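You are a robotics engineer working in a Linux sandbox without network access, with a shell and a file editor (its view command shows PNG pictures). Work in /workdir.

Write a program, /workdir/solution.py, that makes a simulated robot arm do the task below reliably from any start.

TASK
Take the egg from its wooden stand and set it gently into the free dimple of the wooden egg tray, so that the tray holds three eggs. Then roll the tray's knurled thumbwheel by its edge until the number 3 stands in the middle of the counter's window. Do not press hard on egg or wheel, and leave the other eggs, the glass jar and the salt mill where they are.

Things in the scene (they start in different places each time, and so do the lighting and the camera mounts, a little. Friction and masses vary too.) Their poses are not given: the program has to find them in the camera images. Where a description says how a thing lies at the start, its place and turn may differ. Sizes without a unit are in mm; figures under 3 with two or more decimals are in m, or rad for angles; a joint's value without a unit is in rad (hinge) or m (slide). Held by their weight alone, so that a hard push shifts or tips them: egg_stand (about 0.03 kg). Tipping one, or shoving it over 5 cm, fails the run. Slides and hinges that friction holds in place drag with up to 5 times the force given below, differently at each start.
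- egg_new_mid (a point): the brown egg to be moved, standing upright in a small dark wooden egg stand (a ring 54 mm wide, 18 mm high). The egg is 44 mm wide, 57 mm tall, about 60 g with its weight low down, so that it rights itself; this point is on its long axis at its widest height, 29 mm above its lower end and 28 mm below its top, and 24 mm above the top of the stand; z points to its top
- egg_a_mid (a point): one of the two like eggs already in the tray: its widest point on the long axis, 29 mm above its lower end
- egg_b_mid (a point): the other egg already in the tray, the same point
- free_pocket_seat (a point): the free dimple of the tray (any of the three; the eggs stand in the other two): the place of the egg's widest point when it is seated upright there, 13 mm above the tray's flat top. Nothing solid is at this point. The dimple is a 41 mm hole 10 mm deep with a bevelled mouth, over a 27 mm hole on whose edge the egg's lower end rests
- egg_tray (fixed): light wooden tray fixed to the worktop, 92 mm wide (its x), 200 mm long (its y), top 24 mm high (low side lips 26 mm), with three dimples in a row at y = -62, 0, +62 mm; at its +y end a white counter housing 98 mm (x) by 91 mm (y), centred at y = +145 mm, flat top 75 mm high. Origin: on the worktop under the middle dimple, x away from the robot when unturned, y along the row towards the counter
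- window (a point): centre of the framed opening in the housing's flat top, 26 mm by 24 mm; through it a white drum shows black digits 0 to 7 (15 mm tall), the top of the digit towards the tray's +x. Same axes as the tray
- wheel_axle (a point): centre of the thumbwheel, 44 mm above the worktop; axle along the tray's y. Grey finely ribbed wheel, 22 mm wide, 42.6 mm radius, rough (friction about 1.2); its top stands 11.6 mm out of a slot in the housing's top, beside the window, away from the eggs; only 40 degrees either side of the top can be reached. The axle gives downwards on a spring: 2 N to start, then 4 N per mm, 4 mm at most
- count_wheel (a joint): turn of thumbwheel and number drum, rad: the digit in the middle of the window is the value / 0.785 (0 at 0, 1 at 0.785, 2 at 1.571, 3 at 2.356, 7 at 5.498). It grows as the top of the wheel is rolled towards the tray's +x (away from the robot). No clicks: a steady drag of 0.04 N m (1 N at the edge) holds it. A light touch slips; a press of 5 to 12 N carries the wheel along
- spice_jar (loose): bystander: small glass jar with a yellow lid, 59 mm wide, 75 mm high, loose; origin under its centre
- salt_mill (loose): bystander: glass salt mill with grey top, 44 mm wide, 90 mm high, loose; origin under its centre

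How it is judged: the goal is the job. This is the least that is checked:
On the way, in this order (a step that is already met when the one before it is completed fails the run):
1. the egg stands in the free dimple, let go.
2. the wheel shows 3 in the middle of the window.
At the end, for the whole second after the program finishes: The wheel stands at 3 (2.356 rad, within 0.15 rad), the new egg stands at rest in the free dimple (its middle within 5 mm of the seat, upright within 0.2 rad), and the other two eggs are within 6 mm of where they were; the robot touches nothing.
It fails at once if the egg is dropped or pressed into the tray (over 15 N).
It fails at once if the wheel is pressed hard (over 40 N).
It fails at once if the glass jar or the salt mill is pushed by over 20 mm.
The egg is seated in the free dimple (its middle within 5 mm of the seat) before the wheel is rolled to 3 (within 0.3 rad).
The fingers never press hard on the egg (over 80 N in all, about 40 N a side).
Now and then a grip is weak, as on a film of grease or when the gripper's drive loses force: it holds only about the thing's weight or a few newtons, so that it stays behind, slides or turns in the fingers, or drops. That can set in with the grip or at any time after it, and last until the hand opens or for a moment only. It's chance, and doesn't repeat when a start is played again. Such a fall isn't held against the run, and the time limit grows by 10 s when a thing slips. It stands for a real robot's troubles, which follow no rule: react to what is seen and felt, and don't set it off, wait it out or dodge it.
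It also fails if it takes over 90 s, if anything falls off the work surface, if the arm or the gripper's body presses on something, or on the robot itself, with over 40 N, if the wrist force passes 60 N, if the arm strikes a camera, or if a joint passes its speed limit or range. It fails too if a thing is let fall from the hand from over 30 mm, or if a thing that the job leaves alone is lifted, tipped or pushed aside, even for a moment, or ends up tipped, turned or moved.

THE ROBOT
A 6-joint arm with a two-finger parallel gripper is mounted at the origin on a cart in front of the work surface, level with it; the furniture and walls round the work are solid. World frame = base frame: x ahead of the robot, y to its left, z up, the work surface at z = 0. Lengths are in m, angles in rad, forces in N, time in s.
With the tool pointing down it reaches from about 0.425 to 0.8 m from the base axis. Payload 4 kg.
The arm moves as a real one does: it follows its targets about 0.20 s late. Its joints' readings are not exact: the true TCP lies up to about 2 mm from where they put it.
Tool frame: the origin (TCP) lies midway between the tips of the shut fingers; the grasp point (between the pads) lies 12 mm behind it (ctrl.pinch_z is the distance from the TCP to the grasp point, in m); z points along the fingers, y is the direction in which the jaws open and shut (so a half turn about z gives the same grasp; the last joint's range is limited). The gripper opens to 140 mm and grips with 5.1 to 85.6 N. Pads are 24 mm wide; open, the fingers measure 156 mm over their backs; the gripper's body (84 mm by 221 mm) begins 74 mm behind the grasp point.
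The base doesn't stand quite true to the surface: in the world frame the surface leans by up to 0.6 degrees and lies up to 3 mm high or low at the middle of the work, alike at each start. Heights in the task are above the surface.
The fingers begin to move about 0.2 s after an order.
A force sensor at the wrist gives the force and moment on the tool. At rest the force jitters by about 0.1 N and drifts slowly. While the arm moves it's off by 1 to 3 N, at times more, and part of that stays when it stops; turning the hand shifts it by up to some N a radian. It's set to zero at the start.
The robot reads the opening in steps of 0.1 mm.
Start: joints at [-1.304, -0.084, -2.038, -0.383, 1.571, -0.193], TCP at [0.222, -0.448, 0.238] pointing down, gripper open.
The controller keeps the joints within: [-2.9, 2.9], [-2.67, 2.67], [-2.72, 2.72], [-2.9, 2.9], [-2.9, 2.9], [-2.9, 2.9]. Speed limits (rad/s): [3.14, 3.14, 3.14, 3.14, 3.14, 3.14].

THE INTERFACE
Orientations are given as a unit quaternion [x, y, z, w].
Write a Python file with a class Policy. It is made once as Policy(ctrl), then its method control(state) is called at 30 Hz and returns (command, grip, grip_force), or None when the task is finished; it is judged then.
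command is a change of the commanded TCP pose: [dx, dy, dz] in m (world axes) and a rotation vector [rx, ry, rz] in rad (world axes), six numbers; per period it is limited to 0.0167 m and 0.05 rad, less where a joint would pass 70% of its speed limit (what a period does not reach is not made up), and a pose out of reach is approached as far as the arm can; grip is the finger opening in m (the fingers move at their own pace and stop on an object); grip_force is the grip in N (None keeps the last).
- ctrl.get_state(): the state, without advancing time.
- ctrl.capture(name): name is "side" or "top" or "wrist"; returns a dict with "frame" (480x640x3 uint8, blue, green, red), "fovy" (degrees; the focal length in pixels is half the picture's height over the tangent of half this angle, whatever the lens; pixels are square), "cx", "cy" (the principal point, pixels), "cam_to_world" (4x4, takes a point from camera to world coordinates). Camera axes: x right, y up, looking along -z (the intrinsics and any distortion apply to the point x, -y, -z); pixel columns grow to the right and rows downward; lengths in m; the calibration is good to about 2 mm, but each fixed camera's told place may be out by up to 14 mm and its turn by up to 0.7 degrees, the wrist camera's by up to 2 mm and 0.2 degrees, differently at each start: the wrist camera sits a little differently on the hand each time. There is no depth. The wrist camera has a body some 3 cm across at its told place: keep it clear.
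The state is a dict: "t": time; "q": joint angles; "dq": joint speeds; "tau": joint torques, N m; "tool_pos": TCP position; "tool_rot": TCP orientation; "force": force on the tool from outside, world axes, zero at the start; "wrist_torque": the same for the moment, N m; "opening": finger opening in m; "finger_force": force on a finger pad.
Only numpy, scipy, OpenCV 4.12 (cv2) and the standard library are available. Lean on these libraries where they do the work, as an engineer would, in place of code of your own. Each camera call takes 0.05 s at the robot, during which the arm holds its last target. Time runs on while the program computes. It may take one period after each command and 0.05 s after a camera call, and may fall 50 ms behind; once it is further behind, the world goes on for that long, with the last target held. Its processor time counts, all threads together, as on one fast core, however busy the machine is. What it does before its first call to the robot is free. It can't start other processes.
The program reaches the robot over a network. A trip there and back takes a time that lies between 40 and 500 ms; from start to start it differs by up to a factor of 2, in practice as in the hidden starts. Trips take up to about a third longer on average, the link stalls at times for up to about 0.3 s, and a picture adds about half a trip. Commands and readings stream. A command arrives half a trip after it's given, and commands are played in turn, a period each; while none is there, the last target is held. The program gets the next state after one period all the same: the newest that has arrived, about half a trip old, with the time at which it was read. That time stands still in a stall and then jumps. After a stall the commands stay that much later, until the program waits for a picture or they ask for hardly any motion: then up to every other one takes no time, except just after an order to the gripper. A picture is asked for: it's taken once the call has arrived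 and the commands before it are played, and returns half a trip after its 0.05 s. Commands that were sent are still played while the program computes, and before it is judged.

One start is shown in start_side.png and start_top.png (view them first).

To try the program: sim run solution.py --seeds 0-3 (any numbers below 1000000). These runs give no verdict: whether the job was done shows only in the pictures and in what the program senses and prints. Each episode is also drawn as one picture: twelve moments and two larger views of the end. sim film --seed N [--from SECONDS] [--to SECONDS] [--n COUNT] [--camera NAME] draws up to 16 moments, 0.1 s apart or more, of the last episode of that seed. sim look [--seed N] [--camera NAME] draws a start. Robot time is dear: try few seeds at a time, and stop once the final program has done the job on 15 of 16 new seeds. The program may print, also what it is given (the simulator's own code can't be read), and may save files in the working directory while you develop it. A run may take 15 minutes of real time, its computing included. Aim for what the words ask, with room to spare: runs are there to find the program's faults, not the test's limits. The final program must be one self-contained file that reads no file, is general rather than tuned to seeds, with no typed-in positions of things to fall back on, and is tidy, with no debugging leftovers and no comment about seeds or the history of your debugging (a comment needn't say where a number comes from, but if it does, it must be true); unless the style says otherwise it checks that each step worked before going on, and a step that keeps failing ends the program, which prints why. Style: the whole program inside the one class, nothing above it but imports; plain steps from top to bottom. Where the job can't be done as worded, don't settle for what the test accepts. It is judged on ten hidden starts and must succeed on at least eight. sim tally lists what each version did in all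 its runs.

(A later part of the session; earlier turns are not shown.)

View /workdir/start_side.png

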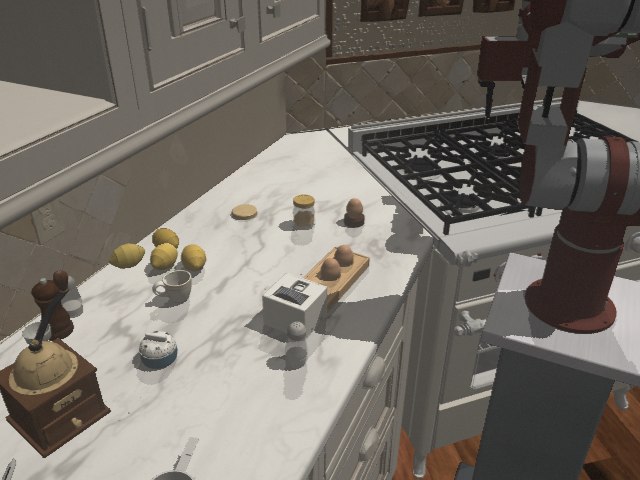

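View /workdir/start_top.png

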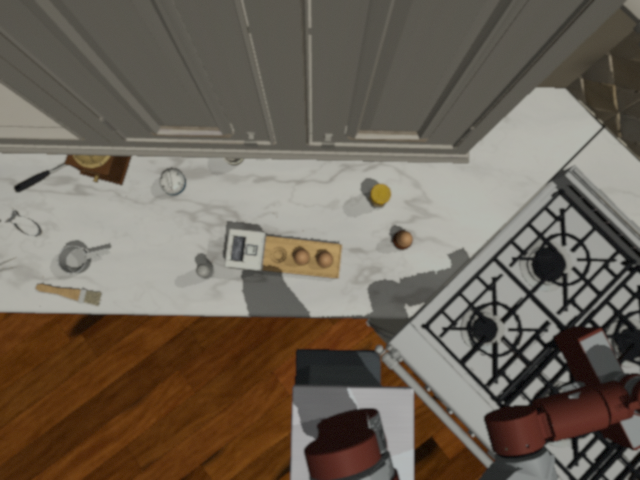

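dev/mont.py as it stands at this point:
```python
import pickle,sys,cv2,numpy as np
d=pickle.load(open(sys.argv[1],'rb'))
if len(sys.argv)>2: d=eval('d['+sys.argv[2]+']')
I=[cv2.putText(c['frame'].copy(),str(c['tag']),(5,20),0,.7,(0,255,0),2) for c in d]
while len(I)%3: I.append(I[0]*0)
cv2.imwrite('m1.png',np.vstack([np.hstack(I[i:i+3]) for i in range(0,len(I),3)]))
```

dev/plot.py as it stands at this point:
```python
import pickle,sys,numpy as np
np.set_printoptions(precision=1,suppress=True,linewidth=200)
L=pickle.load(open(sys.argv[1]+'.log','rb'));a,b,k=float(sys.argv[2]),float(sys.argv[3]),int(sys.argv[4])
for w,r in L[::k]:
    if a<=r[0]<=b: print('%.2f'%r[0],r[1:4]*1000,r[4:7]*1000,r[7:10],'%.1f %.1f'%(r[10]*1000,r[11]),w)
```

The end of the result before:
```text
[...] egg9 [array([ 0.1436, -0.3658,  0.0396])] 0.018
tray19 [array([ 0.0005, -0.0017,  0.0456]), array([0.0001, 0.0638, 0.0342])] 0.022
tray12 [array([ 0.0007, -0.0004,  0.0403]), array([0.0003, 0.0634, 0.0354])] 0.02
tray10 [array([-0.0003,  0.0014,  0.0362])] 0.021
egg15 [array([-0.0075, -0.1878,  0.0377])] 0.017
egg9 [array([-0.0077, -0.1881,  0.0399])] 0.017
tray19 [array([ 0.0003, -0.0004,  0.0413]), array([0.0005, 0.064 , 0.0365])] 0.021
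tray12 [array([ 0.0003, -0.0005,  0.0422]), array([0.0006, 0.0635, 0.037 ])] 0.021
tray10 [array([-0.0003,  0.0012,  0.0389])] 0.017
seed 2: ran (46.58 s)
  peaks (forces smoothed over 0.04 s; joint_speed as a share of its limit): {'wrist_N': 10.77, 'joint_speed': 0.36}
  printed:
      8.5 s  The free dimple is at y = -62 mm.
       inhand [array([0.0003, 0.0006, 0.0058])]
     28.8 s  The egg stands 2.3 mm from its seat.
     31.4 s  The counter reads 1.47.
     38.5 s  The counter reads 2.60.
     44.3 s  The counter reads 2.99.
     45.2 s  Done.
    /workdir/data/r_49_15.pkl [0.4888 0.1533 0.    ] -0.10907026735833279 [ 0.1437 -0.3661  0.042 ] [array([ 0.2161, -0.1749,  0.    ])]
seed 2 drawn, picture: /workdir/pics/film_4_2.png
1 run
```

View /workdir/pics/film_4_2.png

```bash
cd /workdir; python3 dev/mont.py data/r_49_15.pkl 5:17; python3 dev/plot.py data/r_49_15.pkl 11 46 6
```

View /workdir/m1.png

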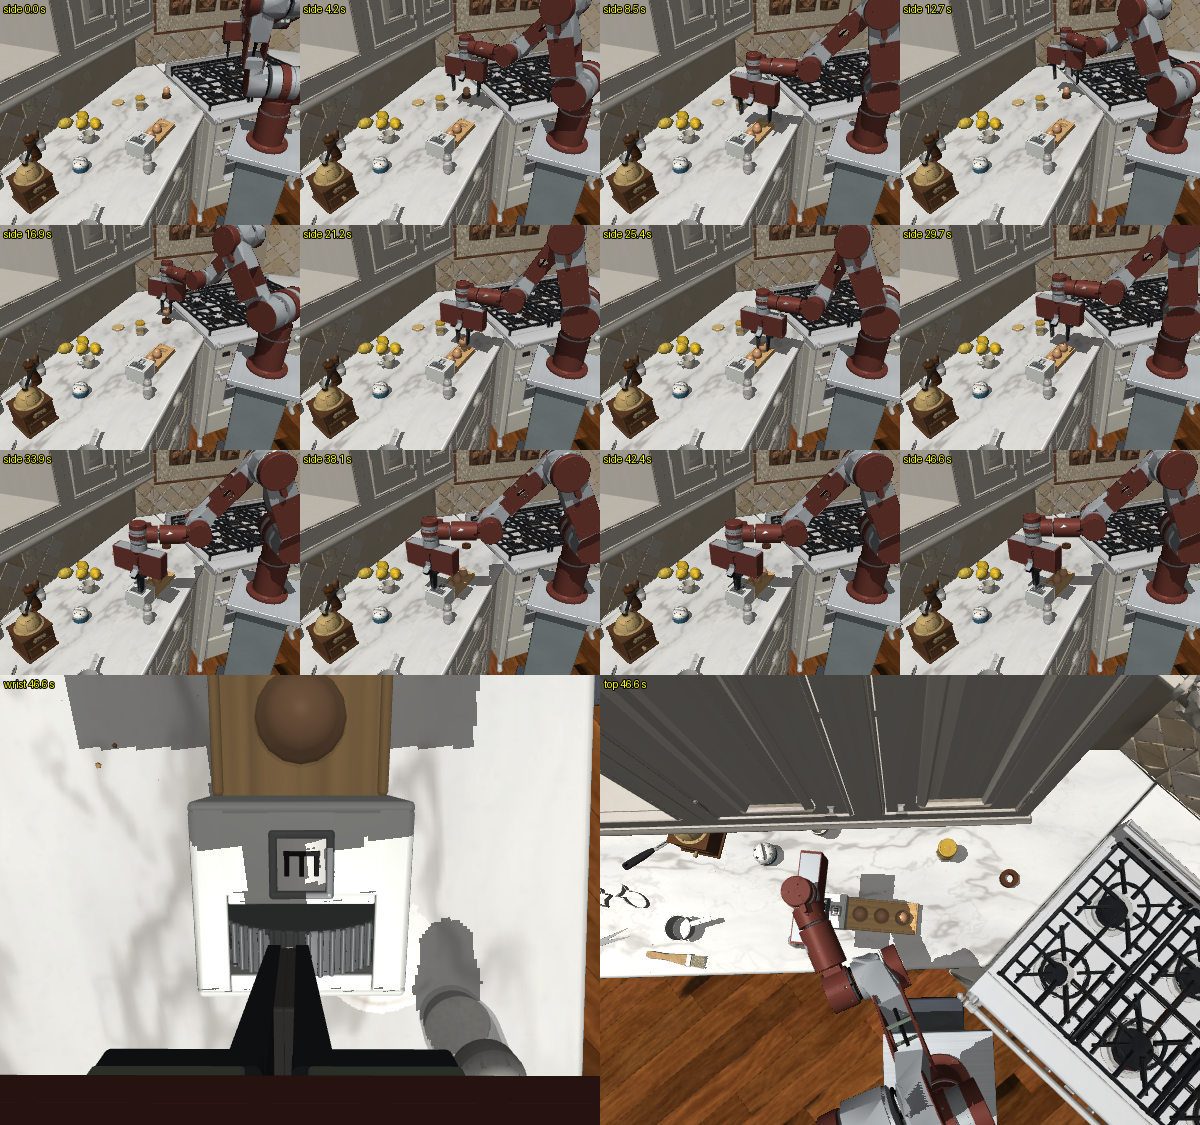

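```text
11.06 [ 144.1 -359.   110. ] [ 129.8 -324.   109.1] [-0.8 -1.3  1.1] 140.0 0.0 locate_egg/move/glide
11.26 [ 145.7 -363.   110. ] [ 138.7 -347.   109.2] [-0.2 -0.9 -0.2] 140.0 0.0 locate_egg/move/settle/wait
11.46 [ 145.7 -363.   110. ] [ 143.9 -359.2  109.6] [-0.2 -0.9  0.2] 140.0 0.0 locate_egg/move/settle/wait
11.66 [ 145.7 -363.   110. ] [ 145.4 -362.1  109.9] [-0.5 -0.5 -0.1] 140.0 0.0 locate_egg/move/settle/wait
12.10 [ 145.7 -363.   110. ] [ 145.7 -362.9  110. ] [-0.3 -0.6 -0. ] 140.0 0.0 locate_egg/watch_egg/wait
12.78 [ 144.4 -365.   103.5] [ 145.7 -363.   110. ] [-0.3 -0.6 -0.1] 140.0 0.0 pick_up/move/glide
12.97 [ 143.7 -366.1  100. ] [ 145.9 -363.7  108.8] [-0.1 -0.8  0.5] 135.2 0.0 pick_up/move/settle/wait
13.18 [ 143.7 -366.1  100. ] [ 143.7 -365.4  101.5] [-0.5 -1.  -0.5] 93.9 0.0 pick_up/move/settle/wait
13.38 [ 143.7 -366.1   99.3] [ 143.9 -366.1  100.4] [-0.3 -0.7 -0. ] 66.8 0.0 pick_up/move/glide
13.57 [ 143.7 -366.1   89.9] [ 143.8 -366.1  100.2] [-0.8 -0.6  0.1] 66.1 0.0 pick_up/move/glide
13.78 [ 143.7 -366.1   72.4] [ 144.1 -366.2   97.6] [-0.1 -0.6  0.7] 65.9 0.0 pick_up/move/glide
13.97 [ 143.7 -366.1   53.2] [ 143.9 -366.1   85.6] [-0.5 -0.3  1. ] 65.9 0.0 pick_up/move/glide
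14.18 [ 143.7 -366.1   39.1] [ 143.7 -366.1   67.5] [ 0.1 -0.7  0.6] 65.9 0.0 pick_up/move/glide
14.38 [ 143.7 -366.1   35. ] [ 143.5 -366.    49.7] [ 0.6 -1.2 -1. ] 65.9 0.0 pick_up/move/settle/wait
14.57 [ 143.7 -366.1   35. ] [ 143.5 -366.    38.5] [-1.1 -0.3  0.1] 65.9 0.0 pick_up/move/settle/wait
14.78 [ 143.7 -366.1   35. ] [ 143.9 -366.2   35.9] [-0.5 -0.6  0.1] 65.9 0.0 pick_up/move/settle/wait
14.97 [ 143.7 -366.1   35. ] [ 143.9 -366.2   35.5] [-0.6 -0.9  0. ] 65.9 0.0 pick_up/move/settle/wait
15.18 [ 143.7 -366.1   35. ] [ 143.8 -366.1   35.2] [-0.7 -0.4 -0.2] 65.9 0.0 pick_up/wait
15.38 [ 143.7 -366.1   35. ] [ 143.7 -366.1   35.1] [-0.6 -0.5 -0. ] 65.9 0.0 pick_up/wait
15.57 [ 143.7 -366.1   35. ] [ 143.7 -366.1   35.1] [-0.9 -0.5  0.5] 43.4 8.0 pick_up/wait
15.78 [ 143.7 -366.1   35. ] [ 143.7 -366.1   35.1] [-0.8 -0.5  0.3] 43.4 8.0 pick_up/wait
15.97 [ 143.7 -366.1   39. ] [ 143.7 -366.1   35. ] [-0.9 -0.6  0.3] 43.4 8.0 pick_up/move/glide
16.18 [ 143.7 -366.1   51.5] [ 143.6 -366.1   35.1] [-0.4 -0.8 -0.2] 43.4 8.0 pick_up/move/glide
16.38 [ 143.7 -366.1   64. ] [ 143.2 -365.8   41.3] [-0.1 -1.1 -0.4] 43.4 8.0 pick_up/move/glide
16.57 [ 143.7 -366.1   68. ] [ 143.4 -365.9   54.3] [-0.2 -1.5 -1. ] 43.4 8.0 pick_up/move/settle/wait
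16.77 [ 143.7 -366.1   68. ] [ 144.  -366.1   65.1] [-1.1 -1.2 -0.5] 43.4 8.0 pick_up/move/settle/wait
16.97 [ 143.7 -366.1   68. ] [ 143.5 -366.    67.2] [-0.3 -0.9 -0.7] 43.4 8.0 pick_up/move/settle/wait
17.18 [ 143.5 -365.7   68. ] [ 143.5 -366.    67.7] [-0.7 -1.  -0.8] 43.4 8.0 carry/glide
17.38 [ 140.8 -359.9   68. ] [ 143.6 -366.    67.9] [-0.5 -0.5 -0.7] 43.4 8.0 carry/glide
17.57 [ 134.9 -347.5   68. ] [ 143.  -365.    68.3] [ 0.2 -0.7 -0.8] 43.4 8.0 carry/glide
17.77 [ 126.1 -328.9   68. ] [ 139.4 -357.1   68.1] [-0.7 -1.4 -1.7] 43.4 8.0 carry/glide
17.98 [ 114.9 -305.1   68. ] [ 133.  -343.1   68.2] [-1.6 -1.  -0.2] 43.4 8.0 carry/glide
18.18 [ 101.7 -277.2   68. ] [ 123.8 -323.3   68.3] [ 1.4 -1.8 -0.6] 43.4 8.0 carry/glide
18.38 [  87.1 -246.3   68. ] [ 112.3 -298.7   68.4] [ 0.2 -1.5 -0.1] 43.4 8.0 carry/glide
18.57 [  71.8 -214.    68. ] [  99.1 -270.2   68.7] [ 0.   0.8 -2.8] 43.4 8.0 carry/glide
18.77 [  56.6 -181.7   68. ] [  84.6 -239.1   69. ] [ 1.   1.7 -0.5] 43.4 8.0 carry/glide
18.97 [  42.  -150.9   68. ] [  70.2 -208.1   69.1] [-0.2  0.2 -1.5] 43.4 8.0 carry/glide
19.18 [  28.8 -122.9   68. ] [  54.2 -175.    68.5] [-1.1  0.6 -0.8] 43.4 8.0 carry/glide
19.38 [ 17.5 -99.1  68. ] [  46.7 -159.8   68.5] [-0.2 -1.  -1.6] 43.4 8.0 carry/glide
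19.57 [  8.8 -80.6  68. ] [  34.7 -135.    68.1] [ 0.2 -1.4 -2.1] 43.4 8.0 carry/glide
19.77 [  2.9 -68.2  68. ] [  22.9 -109.6   68.2] [ 0.1 -1.2 -0.3] 43.4 8.0 carry/glide
19.98 [  0.2 -62.4  68. ] [ 13.  -88.9  68.1] [-0.7 -1.4 -0.6] 43.4 8.0 carry/glide
20.18 [ -0. -62.  68.] [  5.8 -73.8  68.1] [ 0.1 -0.1 -0.9] 43.4 8.0 carry/settle/wait
20.38 [ -0. -62.  68.] [  1.6 -65.2  68.1] [-0.3 -0.5 -1.2] 43.4 8.0 carry/settle/wait
20.57 [ -0. -62.  68.] [  0.4 -62.6  68.1] [-0.5 -0.6 -1.1] 43.4 8.0 carry/settle/wait
21.02 [ -0.1 -62.2  63.6] [  0.1 -62.1  68. ] [-0.3 -0.6 -0.6] 43.4 8.0 set_down/move/glide
21.22 [ -0.3 -62.6  55.2] [  0.6 -61.9  68.2] [-1.2 -0.  -0.1] 43.4 8.0 set_down/move/glide
21.42 [ -0.3 -62.6  55.2] [ -0.2 -62.1  60.3] [-0.6 -0.5 -1. ] 43.4 8.0 set_down/move/settle/wait
21.61 [ -0.3 -62.6  55.2] [ -0.6 -62.3  55.7] [-0.7 -0.8 -0.9] 43.4 8.0 set_down/move/settle/wait
21.81 [ -0.3 -62.6  54.2] [ -0.2 -62.4  55.5] [-0.5 -0.8 -0.7] 43.4 8.0 set_down/move/glide
22.02 [ -0.3 -62.6  47.8] [ -0.2 -62.6  55.3] [-0.2 -1.1 -0.5] 43.4 8.0 set_down/move/glide
22.22 [ -0.3 -62.6  40.8] [ -0.1 -62.6  52.5] [-0.1 -0.7 -0.2] 43.4 8.0 set_down/move/glide
22.42 [ -0.3 -62.6  39.2] [ -0.4 -62.6  45.5] [-0.4 -1.2 -0.2] 43.4 8.0 set_down/move/settle/wait
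22.62 [ -0.3 -62.6  39.2] [ -0.5 -62.7  40.2] [-0.3 -1.2 -0.5] 43.4 8.0 set_down/move/settle/wait
22.82 [ -0.3 -62.6  39.2] [ -0.2 -62.6  39.5] [-0.4 -0.8 -0.4] 43.4 8.0 set_down/mean_lift
23.02 [ -0.3 -62.6  39. ] [ -0.2 -62.6  39.4] [-0.5 -0.7 -0.4] 43.4 8.0 set_down
23.22 [ -0.3 -62.6  38.4] [ -0.3 -62.6  39.2] [-0.4 -0.6 -0.5] 43.4 8.0 set_down
23.42 [ -0.3 -62.6  37.8] [ -0.3 -62.6  38.8] [-0.5 -0.6 -0.5] 43.4 8.0 set_down
23.62 [ -0.3 -62.6  37.2] [ -0.3 -62.6  38.2] [-0.4 -0.7 -0.3] 43.4 8.0 set_down
23.82 [ -0.3 -62.6  36.6] [ -0.3 -62.6  37.6] [-0.5 -0.9 -0.3] 43.4 8.0 set_down
24.01 [ -0.3 -62.6  36. ] [ -0.3 -62.6  37.1] [-0.5 -0.9 -0.6] 43.4 8.0 set_down
24.22 [ -0.3 -62.6  35.4] [ -0.3 -62.6  36.4] [-0.4 -0.6 -0.3] 43.4 8.0 set_down
24.41 [ -0.3 -62.6  34.8] [ -0.3 -62.6  35.8] [-0.5 -0.9 -0.5] 43.4 8.0 set_down
24.62 [ -0.3 -62.6  34.2] [ -0.4 -62.6  35.2] [-0.4 -0.7 -0.6] 43.4 8.0 set_down
24.82 [ -0.3 -62.6  33.6] [ -0.4 -62.6  34.7] [-0.6 -0.6 -0.6] 43.4 8.0 set_down
25.02 [ -0.3 -62.6  33. ] [ -0.4 -62.6  34. ] [-0.4 -0.5 -0.5] 43.4 8.0 set_down
25.21 [ -0.3 -62.6  32.4] [ -0.4 -62.6  33.4] [-0.4 -0.7 -0.6] 43.4 8.0 set_down
25.42 [ -0.3 -62.6  31.8] [ -0.5 -62.6  32.8] [-0.4 -0.7 -0.7] 43.4 8.0 set_down
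25.62 [ -0.3 -62.6  31.2] [ -0.4 -62.6  32.3] [-0.6 -0.6 -0.3] 43.4 8.0 set_down
25.82 [ -0.3 -62.6  30.6] [ -0.2 -62.4  31.9] [-0.7 -0.   0.5] 43.4 8.0 set_down
26.02 [ -0.3 -62.6  31.7] [  0.  -62.2  31.4] [-0.7  0.5  2. ] 43.4 8.0 set_down/wait
26.22 [ -0.3 -62.6  31.7] [  0.1 -62.1  31.2] [-0.6  0.9  2.6] 43.4 8.0 let_go/wait
26.42 [ -0.3 -62.6  31.7] [ -0.2 -62.4  31.4] [0.1 0.8 1.1] 43.4 8.0 let_go/wait
26.62 [ -0.3 -62.6  31.7] [ -0.4 -63.   31.4] [-0.3 -0.5  0. ] 62.3 0.0 let_go/wait
26.82 [ -0.3 -62.6  39.1] [ -0.3 -62.9  31.6] [-0.7 -1.2  0.2] 65.9 0.0 let_go/glide
27.02 [ -0.3 -62.6  63.5] [ -0.7 -62.8  32.4] [-0.8 -0.5 -1.1] 65.9 0.0 let_go/glide
27.22 [ -0.3 -62.6  91.8] [ -0.9 -62.8  44.9] [ 0.6 -0.6 -2.1] 65.9 0.0 let_go/glide
27.42 [ -0.3 -62.6 108.8] [ -0.9 -62.8  69.9] [-2.3 -0.3 -0.7] 65.9 0.0 let_go/glide
27.62 [ -0.3 -62.6 110. ] [ -0.5 -62.7  95.6] [-1.  -1.9 -0.7] 65.9 0.0 locate_egg/move/glide
27.82 [ -0.3 -62.6 110. ] [ -0.5 -62.7 107.9] [-0.6 -1.2  0.2] 65.9 0.0 locate_egg/move/glide
28.02 [ -0.3 -62.6 110. ] [ -0.9 -62.7 109. ] [-0.4 -0.7 -0.1] 93.8 0.0 locate_egg/move/settle/wait
28.22 [ -0.3 -62.6 110. ] [ -0.6 -62.7 109.6] [-0.3 -1.   0. ] 135.3 0.0 locate_egg/move/settle/wait
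29.15 [ -0.3 -57.8 110. ] [ -0.3 -62.6 110. ] [-0.4 -0.7  0.1] 140.0 0.0 move/glide
29.35 [ -0.3 -33.7 110. ] [ -0.2 -62.2 110.2] [-0.3 -1.4  0.1] 140.0 0.0 move/glide
29.55 [ -0.2   6.4 110. ] [  0.1 -51.1 110.5] [ 1.  -1.   0.3] 108.7 0.0 move/glide
29.74 [ -0.2  54.8 110. ] [  0.1 -24.  110.1] [-2.  -0.4  0.3] 66.1 0.0 move/glide
29.95 [ -0.1 102.5 110. ] [  0.2  19.4 109.9] [-2.2 -3.7 -0.2] 19.6 0.0 move/glide
30.14 [ -0.  140.4 110. ] [  0.2  65.3 109.6] [-2.3 -0.6  1.2] 0.5 0.0 move/glide
30.35 [ -0.  161.3 110. ] [ -0.2 112.2 109.2] [-1.1 -1.1 -0.2] 0.5 0.0 move/glide
30.55 [  0. 164. 110.] [ -0.8 145.6 108.7] [-0.1  0.5 -0. ] 0.5 0.0 move/settle/wait
30.75 [  0. 164. 110.] [ -0.6 160.8 109.2] [-0.5 -0.2  0.2] 0.5 0.0 move/settle/wait
30.95 [  0. 164. 110.] [ -0.  163.2 109.8] [-0.7 -1.   0.1] 0.5 0.0 move/settle/wait
31.38 [ -1.4 164.  108.8] [  0.  163.9 110. ] [-0.4 -0.9  0.1] 0.5 0.0 press_wheel/glide
31.59 [-14.9 164.   97.3] [  0. 164. 110.] [-0.5 -0.9 -0.2] 0.5 0.0 press_wheel/glide
31.79 [-18.  164.   93.6] [ -5.3 164.2 105.6] [ 0.4 -1.8  0.2] 0.5 0.0 press_wheel/move/glide
31.99 [-18.  164.   89.7] [-16.2 163.9  95.9] [-0.8 -0.6 -0.9] 0.5 0.0 press_wheel/move/glide
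32.18 [-18.  164.   89.6] [-17.3 164.2  92.9] [-0.5  0.  -0.3] 0.5 0.0 press_wheel/move/settle/wait
32.39 [-18.  164.   89.6] [-17.9 163.9  90. ] [-0.6 -0.4 -0.1] 0.5 0.0 press_wheel/mean_lift
32.58 [-18.  164.   89.6] [-17.8 164.   89.8] [-0.7 -0.9  0. ] 0.5 0.0 press_wheel/mean_lift
32.79 [-18.  164.   88.9] [-17.9 164.   89.7] [-0.5 -0.7  0. ] 0.5 0.0 press_wheel
32.99 [-18.  164.   88.1] [-17.9 164.   89.5] [-0.6 -0.8  0.1] 0.5 0.0 press_wheel
33.19 [-18.  164.   87.3] [-18.  164.   88.7] [-0.3 -0.8 -0.1] 0.5 0.0 press_wheel
33.39 [-18.  164.   86.5] [-17.9 164.   88. ] [-0.9 -0.8  0.8] 0.5 0.4 press_wheel
33.59 [-18.  164.   85.7] [-17.8 164.1  87.4] [-2.3 -1.5  2.4] 0.5 1.5 press_wheel
33.79 [-18.  164.   85.6] [-17.8 164.2  86.8] [-3.7 -2.4  5.1] 0.5 2.8 press_wheel/wait
33.99 [-18.  164.   85.5] [-17.7 164.2  86.3] [-4.4 -3.2  6.6] 0.5 3.7 press_wheel
34.19 [-18.  164.   85.4] [-17.7 164.3  86.2] [-4.6 -3.2  7.1] 0.5 3.9 press_wheel
34.39 [-17.9 164.   85.4] [-17.7 164.3  86.2] [-4.9 -3.2  7.1] 0.5 4.0 roll_wheel
34.59 [-16.8 164.   85.6] [-17.7 164.3  86.1] [-5.  -3.1  7.3] 0.5 4.2 roll_wheel
34.79 [-14.4 164.   86.2] [-17.7 164.3  86. ] [-5.  -3.5  7.9] 0.5 4.3 roll_wheel
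34.99 [-10.8 164.   86.8] [-17.3 164.4  85.9] [-6.4 -4.   8.5] 0.5 4.7 roll_wheel
35.19 [ -6.5 164.   87.2] [-15.2 164.4  86.5] [-5.6 -4.5  8.4] 0.5 4.6 roll_wheel
35.39 [ -1.7 164.   87.2] [-11.7 164.3  87.2] [-5.5 -3.8  8.5] 0.5 4.2 roll_wheel
35.59 [  3.3 164.   87.1] [ -7.3 164.2  87.6] [-4.5 -4.2  7.8] 0.5 3.8 roll_wheel
35.78 [  8. 164.  87.] [ -2.7 164.2  87.7] [-3.  -4.1  8.1] 0.5 3.8 roll_wheel
35.99 [ 12.1 164.   86.4] [  2.2 164.2  87.5] [-3.8 -4.   8.3] 0.5 4.0 roll_wheel
36.19 [ 15.3 164.   85.7] [  7.3 164.2  87.6] [-3.7 -3.9  8.4] 0.5 4.1 roll_wheel
36.39 [ 17.3 164.   85.1] [ 11.8 164.2  87.4] [-2.8 -4.   8.1] 0.5 4.1 roll_wheel
36.59 [ 18.  164.   84.9] [ 15.4 164.1  86.9] [-2.1 -3.9  8.3] 0.5 4.0 roll_wheel
36.79 [ 18.  164.   84.9] [ 17.9 164.1  86.5] [-1.6 -3.4  8.3] 0.5 3.9 roll_wheel/wait
37.26 [ 18.  164.   85.7] [ 19.1 164.1  86.2] [-1.5 -3.7  8.1] 0.5 3.9 move/glide
37.45 [ 18.  164.   92.9] [ 19.1 164.1  86.2] [-1.5 -3.7  8.3] 0.5 3.9 move/glide
37.66 [ 18.  164.   94.6] [ 18.8 163.8  87.8] [ 3.3 -1.   2.9] 0.5 1.6 move/settle/wait
37.86 [ 18.  164.   94.6] [ 17.1 163.7  91.7] [-0.2 -1.4  0.5] 0.5 0.0 move/settle/wait
38.06 [ 18.  164.   94.6] [ 17.5 164.   93.8] [-0.5 -0.6  0.1] 0.5 0.0 move/settle/wait
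38.49 [ 17.6 164.   94.6] [ 17.9 164.   94.5] [-0.6 -1.  -0.2] 0.5 0.0 press_wheel/glide
38.69 [  2.5 164.   94.6] [ 18.  164.   94.6] [-0.6 -0.8 -0.1] 0.5 0.0 press_wheel/glide
38.89 [ -6.7 164.   94.5] [ 14.  163.3  94.9] [-0.5 -1.5 -0.5] 0.5 0.0 press_wheel/move/glide
39.09 [ -6.7 164.   92.2] [ -1.  164.1  94.8] [-0.8 -0.4 -0.9] 0.5 0.0 press_wheel/move/glide
39.29 [ -6.7 164.   91.6] [ -5.7 164.2  94.2] [-0.4 -0.7 -0.4] 0.5 0.0 press_wheel/move/settle/wait
39.49 [ -6.7 164.   91.6] [ -6.2 164.   92.7] [-0.5 -0.7  0.1] 0.5 0.0 press_wheel/move/settle/wait
39.69 [ -6.7 164.   91.6] [ -6.5 164.   91.9] [-0.4 -0.7 -0. ] 0.5 0.0 press_wheel/mean_lift
39.89 [ -6.7 164.   91.4] [ -6.6 164.   91.7] [-0.5 -0.7 -0.2] 0.5 0.0 press_wheel
40.09 [ -6.7 164.   90.6] [ -6.7 164.   91.6] [-0.5 -0.7 -0.2] 0.5 0.0 press_wheel
40.29 [ -6.7 164.   89.8] [ -6.7 164.   91.2] [-0.6 -0.7 -0.2] 0.5 0.0 press_wheel
40.49 [ -6.7 164.   89. ] [ -6.7 164.   90.4] [-0.6 -0.8 -0.1] 0.5 0.0 press_wheel
40.69 [ -6.7 164.   88.2] [ -6.7 164.   89.7] [-0.5 -0.5 -0. ] 0.5 0.0 press_wheel
40.88 [ -6.7 164.   87.4] [ -6.6 164.1  89.2] [-1.7 -1.4  1.9] 0.5 1.0 press_wheel
41.09 [ -6.7 164.   87.2] [ -6.5 164.2  88.5] [-3.4 -2.   4.2] 0.5 2.2 press_wheel/wait
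41.29 [ -6.7 164.   87.1] [ -6.2 164.2  88.1] [-3.7 -2.9  6.2] 0.5 3.1 press_wheel
41.49 [ -6.7 164.   87. ] [ -6.1 164.2  88. ] [-3.7 -3.   6.4] 0.5 3.2 press_wheel
41.69 [ -6.6 164.   86.9] [ -6.1 164.2  88. ] [-3.6 -3.2  6.4] 0.5 3.3 roll_wheel
41.88 [ -4.2 164.   86.8] [ -6.  164.2  87.9] [-3.7 -3.3  6.5] 0.5 3.4 roll_wheel
42.09 [  0.5 164.   86.8] [ -5.8 164.3  87.6] [-4.2 -3.4  7.9] 0.5 4.0 roll_wheel
42.29 [  4.7 164.   86.7] [ -2.5 164.3  87.7] [-3.6 -4.3  8.2] 0.5 3.9 roll_wheel
42.48 [  6.  164.   86.7] [  1.6 164.3  87.5] [-4.1 -4.3  7.6] 0.5 3.9 roll_wheel/wait
42.69 [  6.  164.   86.7] [  5.3 164.3  87.6] [-3.7 -4.6  8.2] 0.5 4.1 roll_wheel/wait
43.13 [  6.  164.   88.3] [  6.5 164.3  87.6] [-3.7 -4.2  8.4] 0.5 4.1 move/glide
43.33 [  6.  164.   94.4] [  6.5 164.3  87.6] [-3.5 -4.   8.3] 0.5 4.1 move/glide
43.53 [  6.  164.   94.6] [  5.8 164.   89.7] [-0.  -0.6  1.4] 0.5 0.2 move/settle/wait
43.73 [  6.  164.   94.6] [  5.6 164.1  93.3] [-0.4 -0.4  0.3] 0.5 0.0 move/settle/wait
43.80 [  6.  164.   94.6] [  5.6 164.1  93.8] [-0.3 -0.2  0.1] 0.5 0.0 move/settle/wait
44.42 [  6.  164.   99.9] [  6.  164.   94.6] [-0.5 -0.5 -0.1] 0.5 0.0 move/glide
44.62 [  6. 164. 110.] [  5.8 163.8  94.8] [-0.7 -0.7 -0.4] 0.5 0.0 move/glide
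44.83 [  6. 164. 110.] [  6.3 164.2 104.4] [-0.3 -0.8  0.5] 0.5 0.0 move/settle/wait
45.02 [  6. 164. 110.] [  6.2 164.1 109.5] [-0.5 -1.  -0.4] 0.5 0.0 move/settle/wait
```

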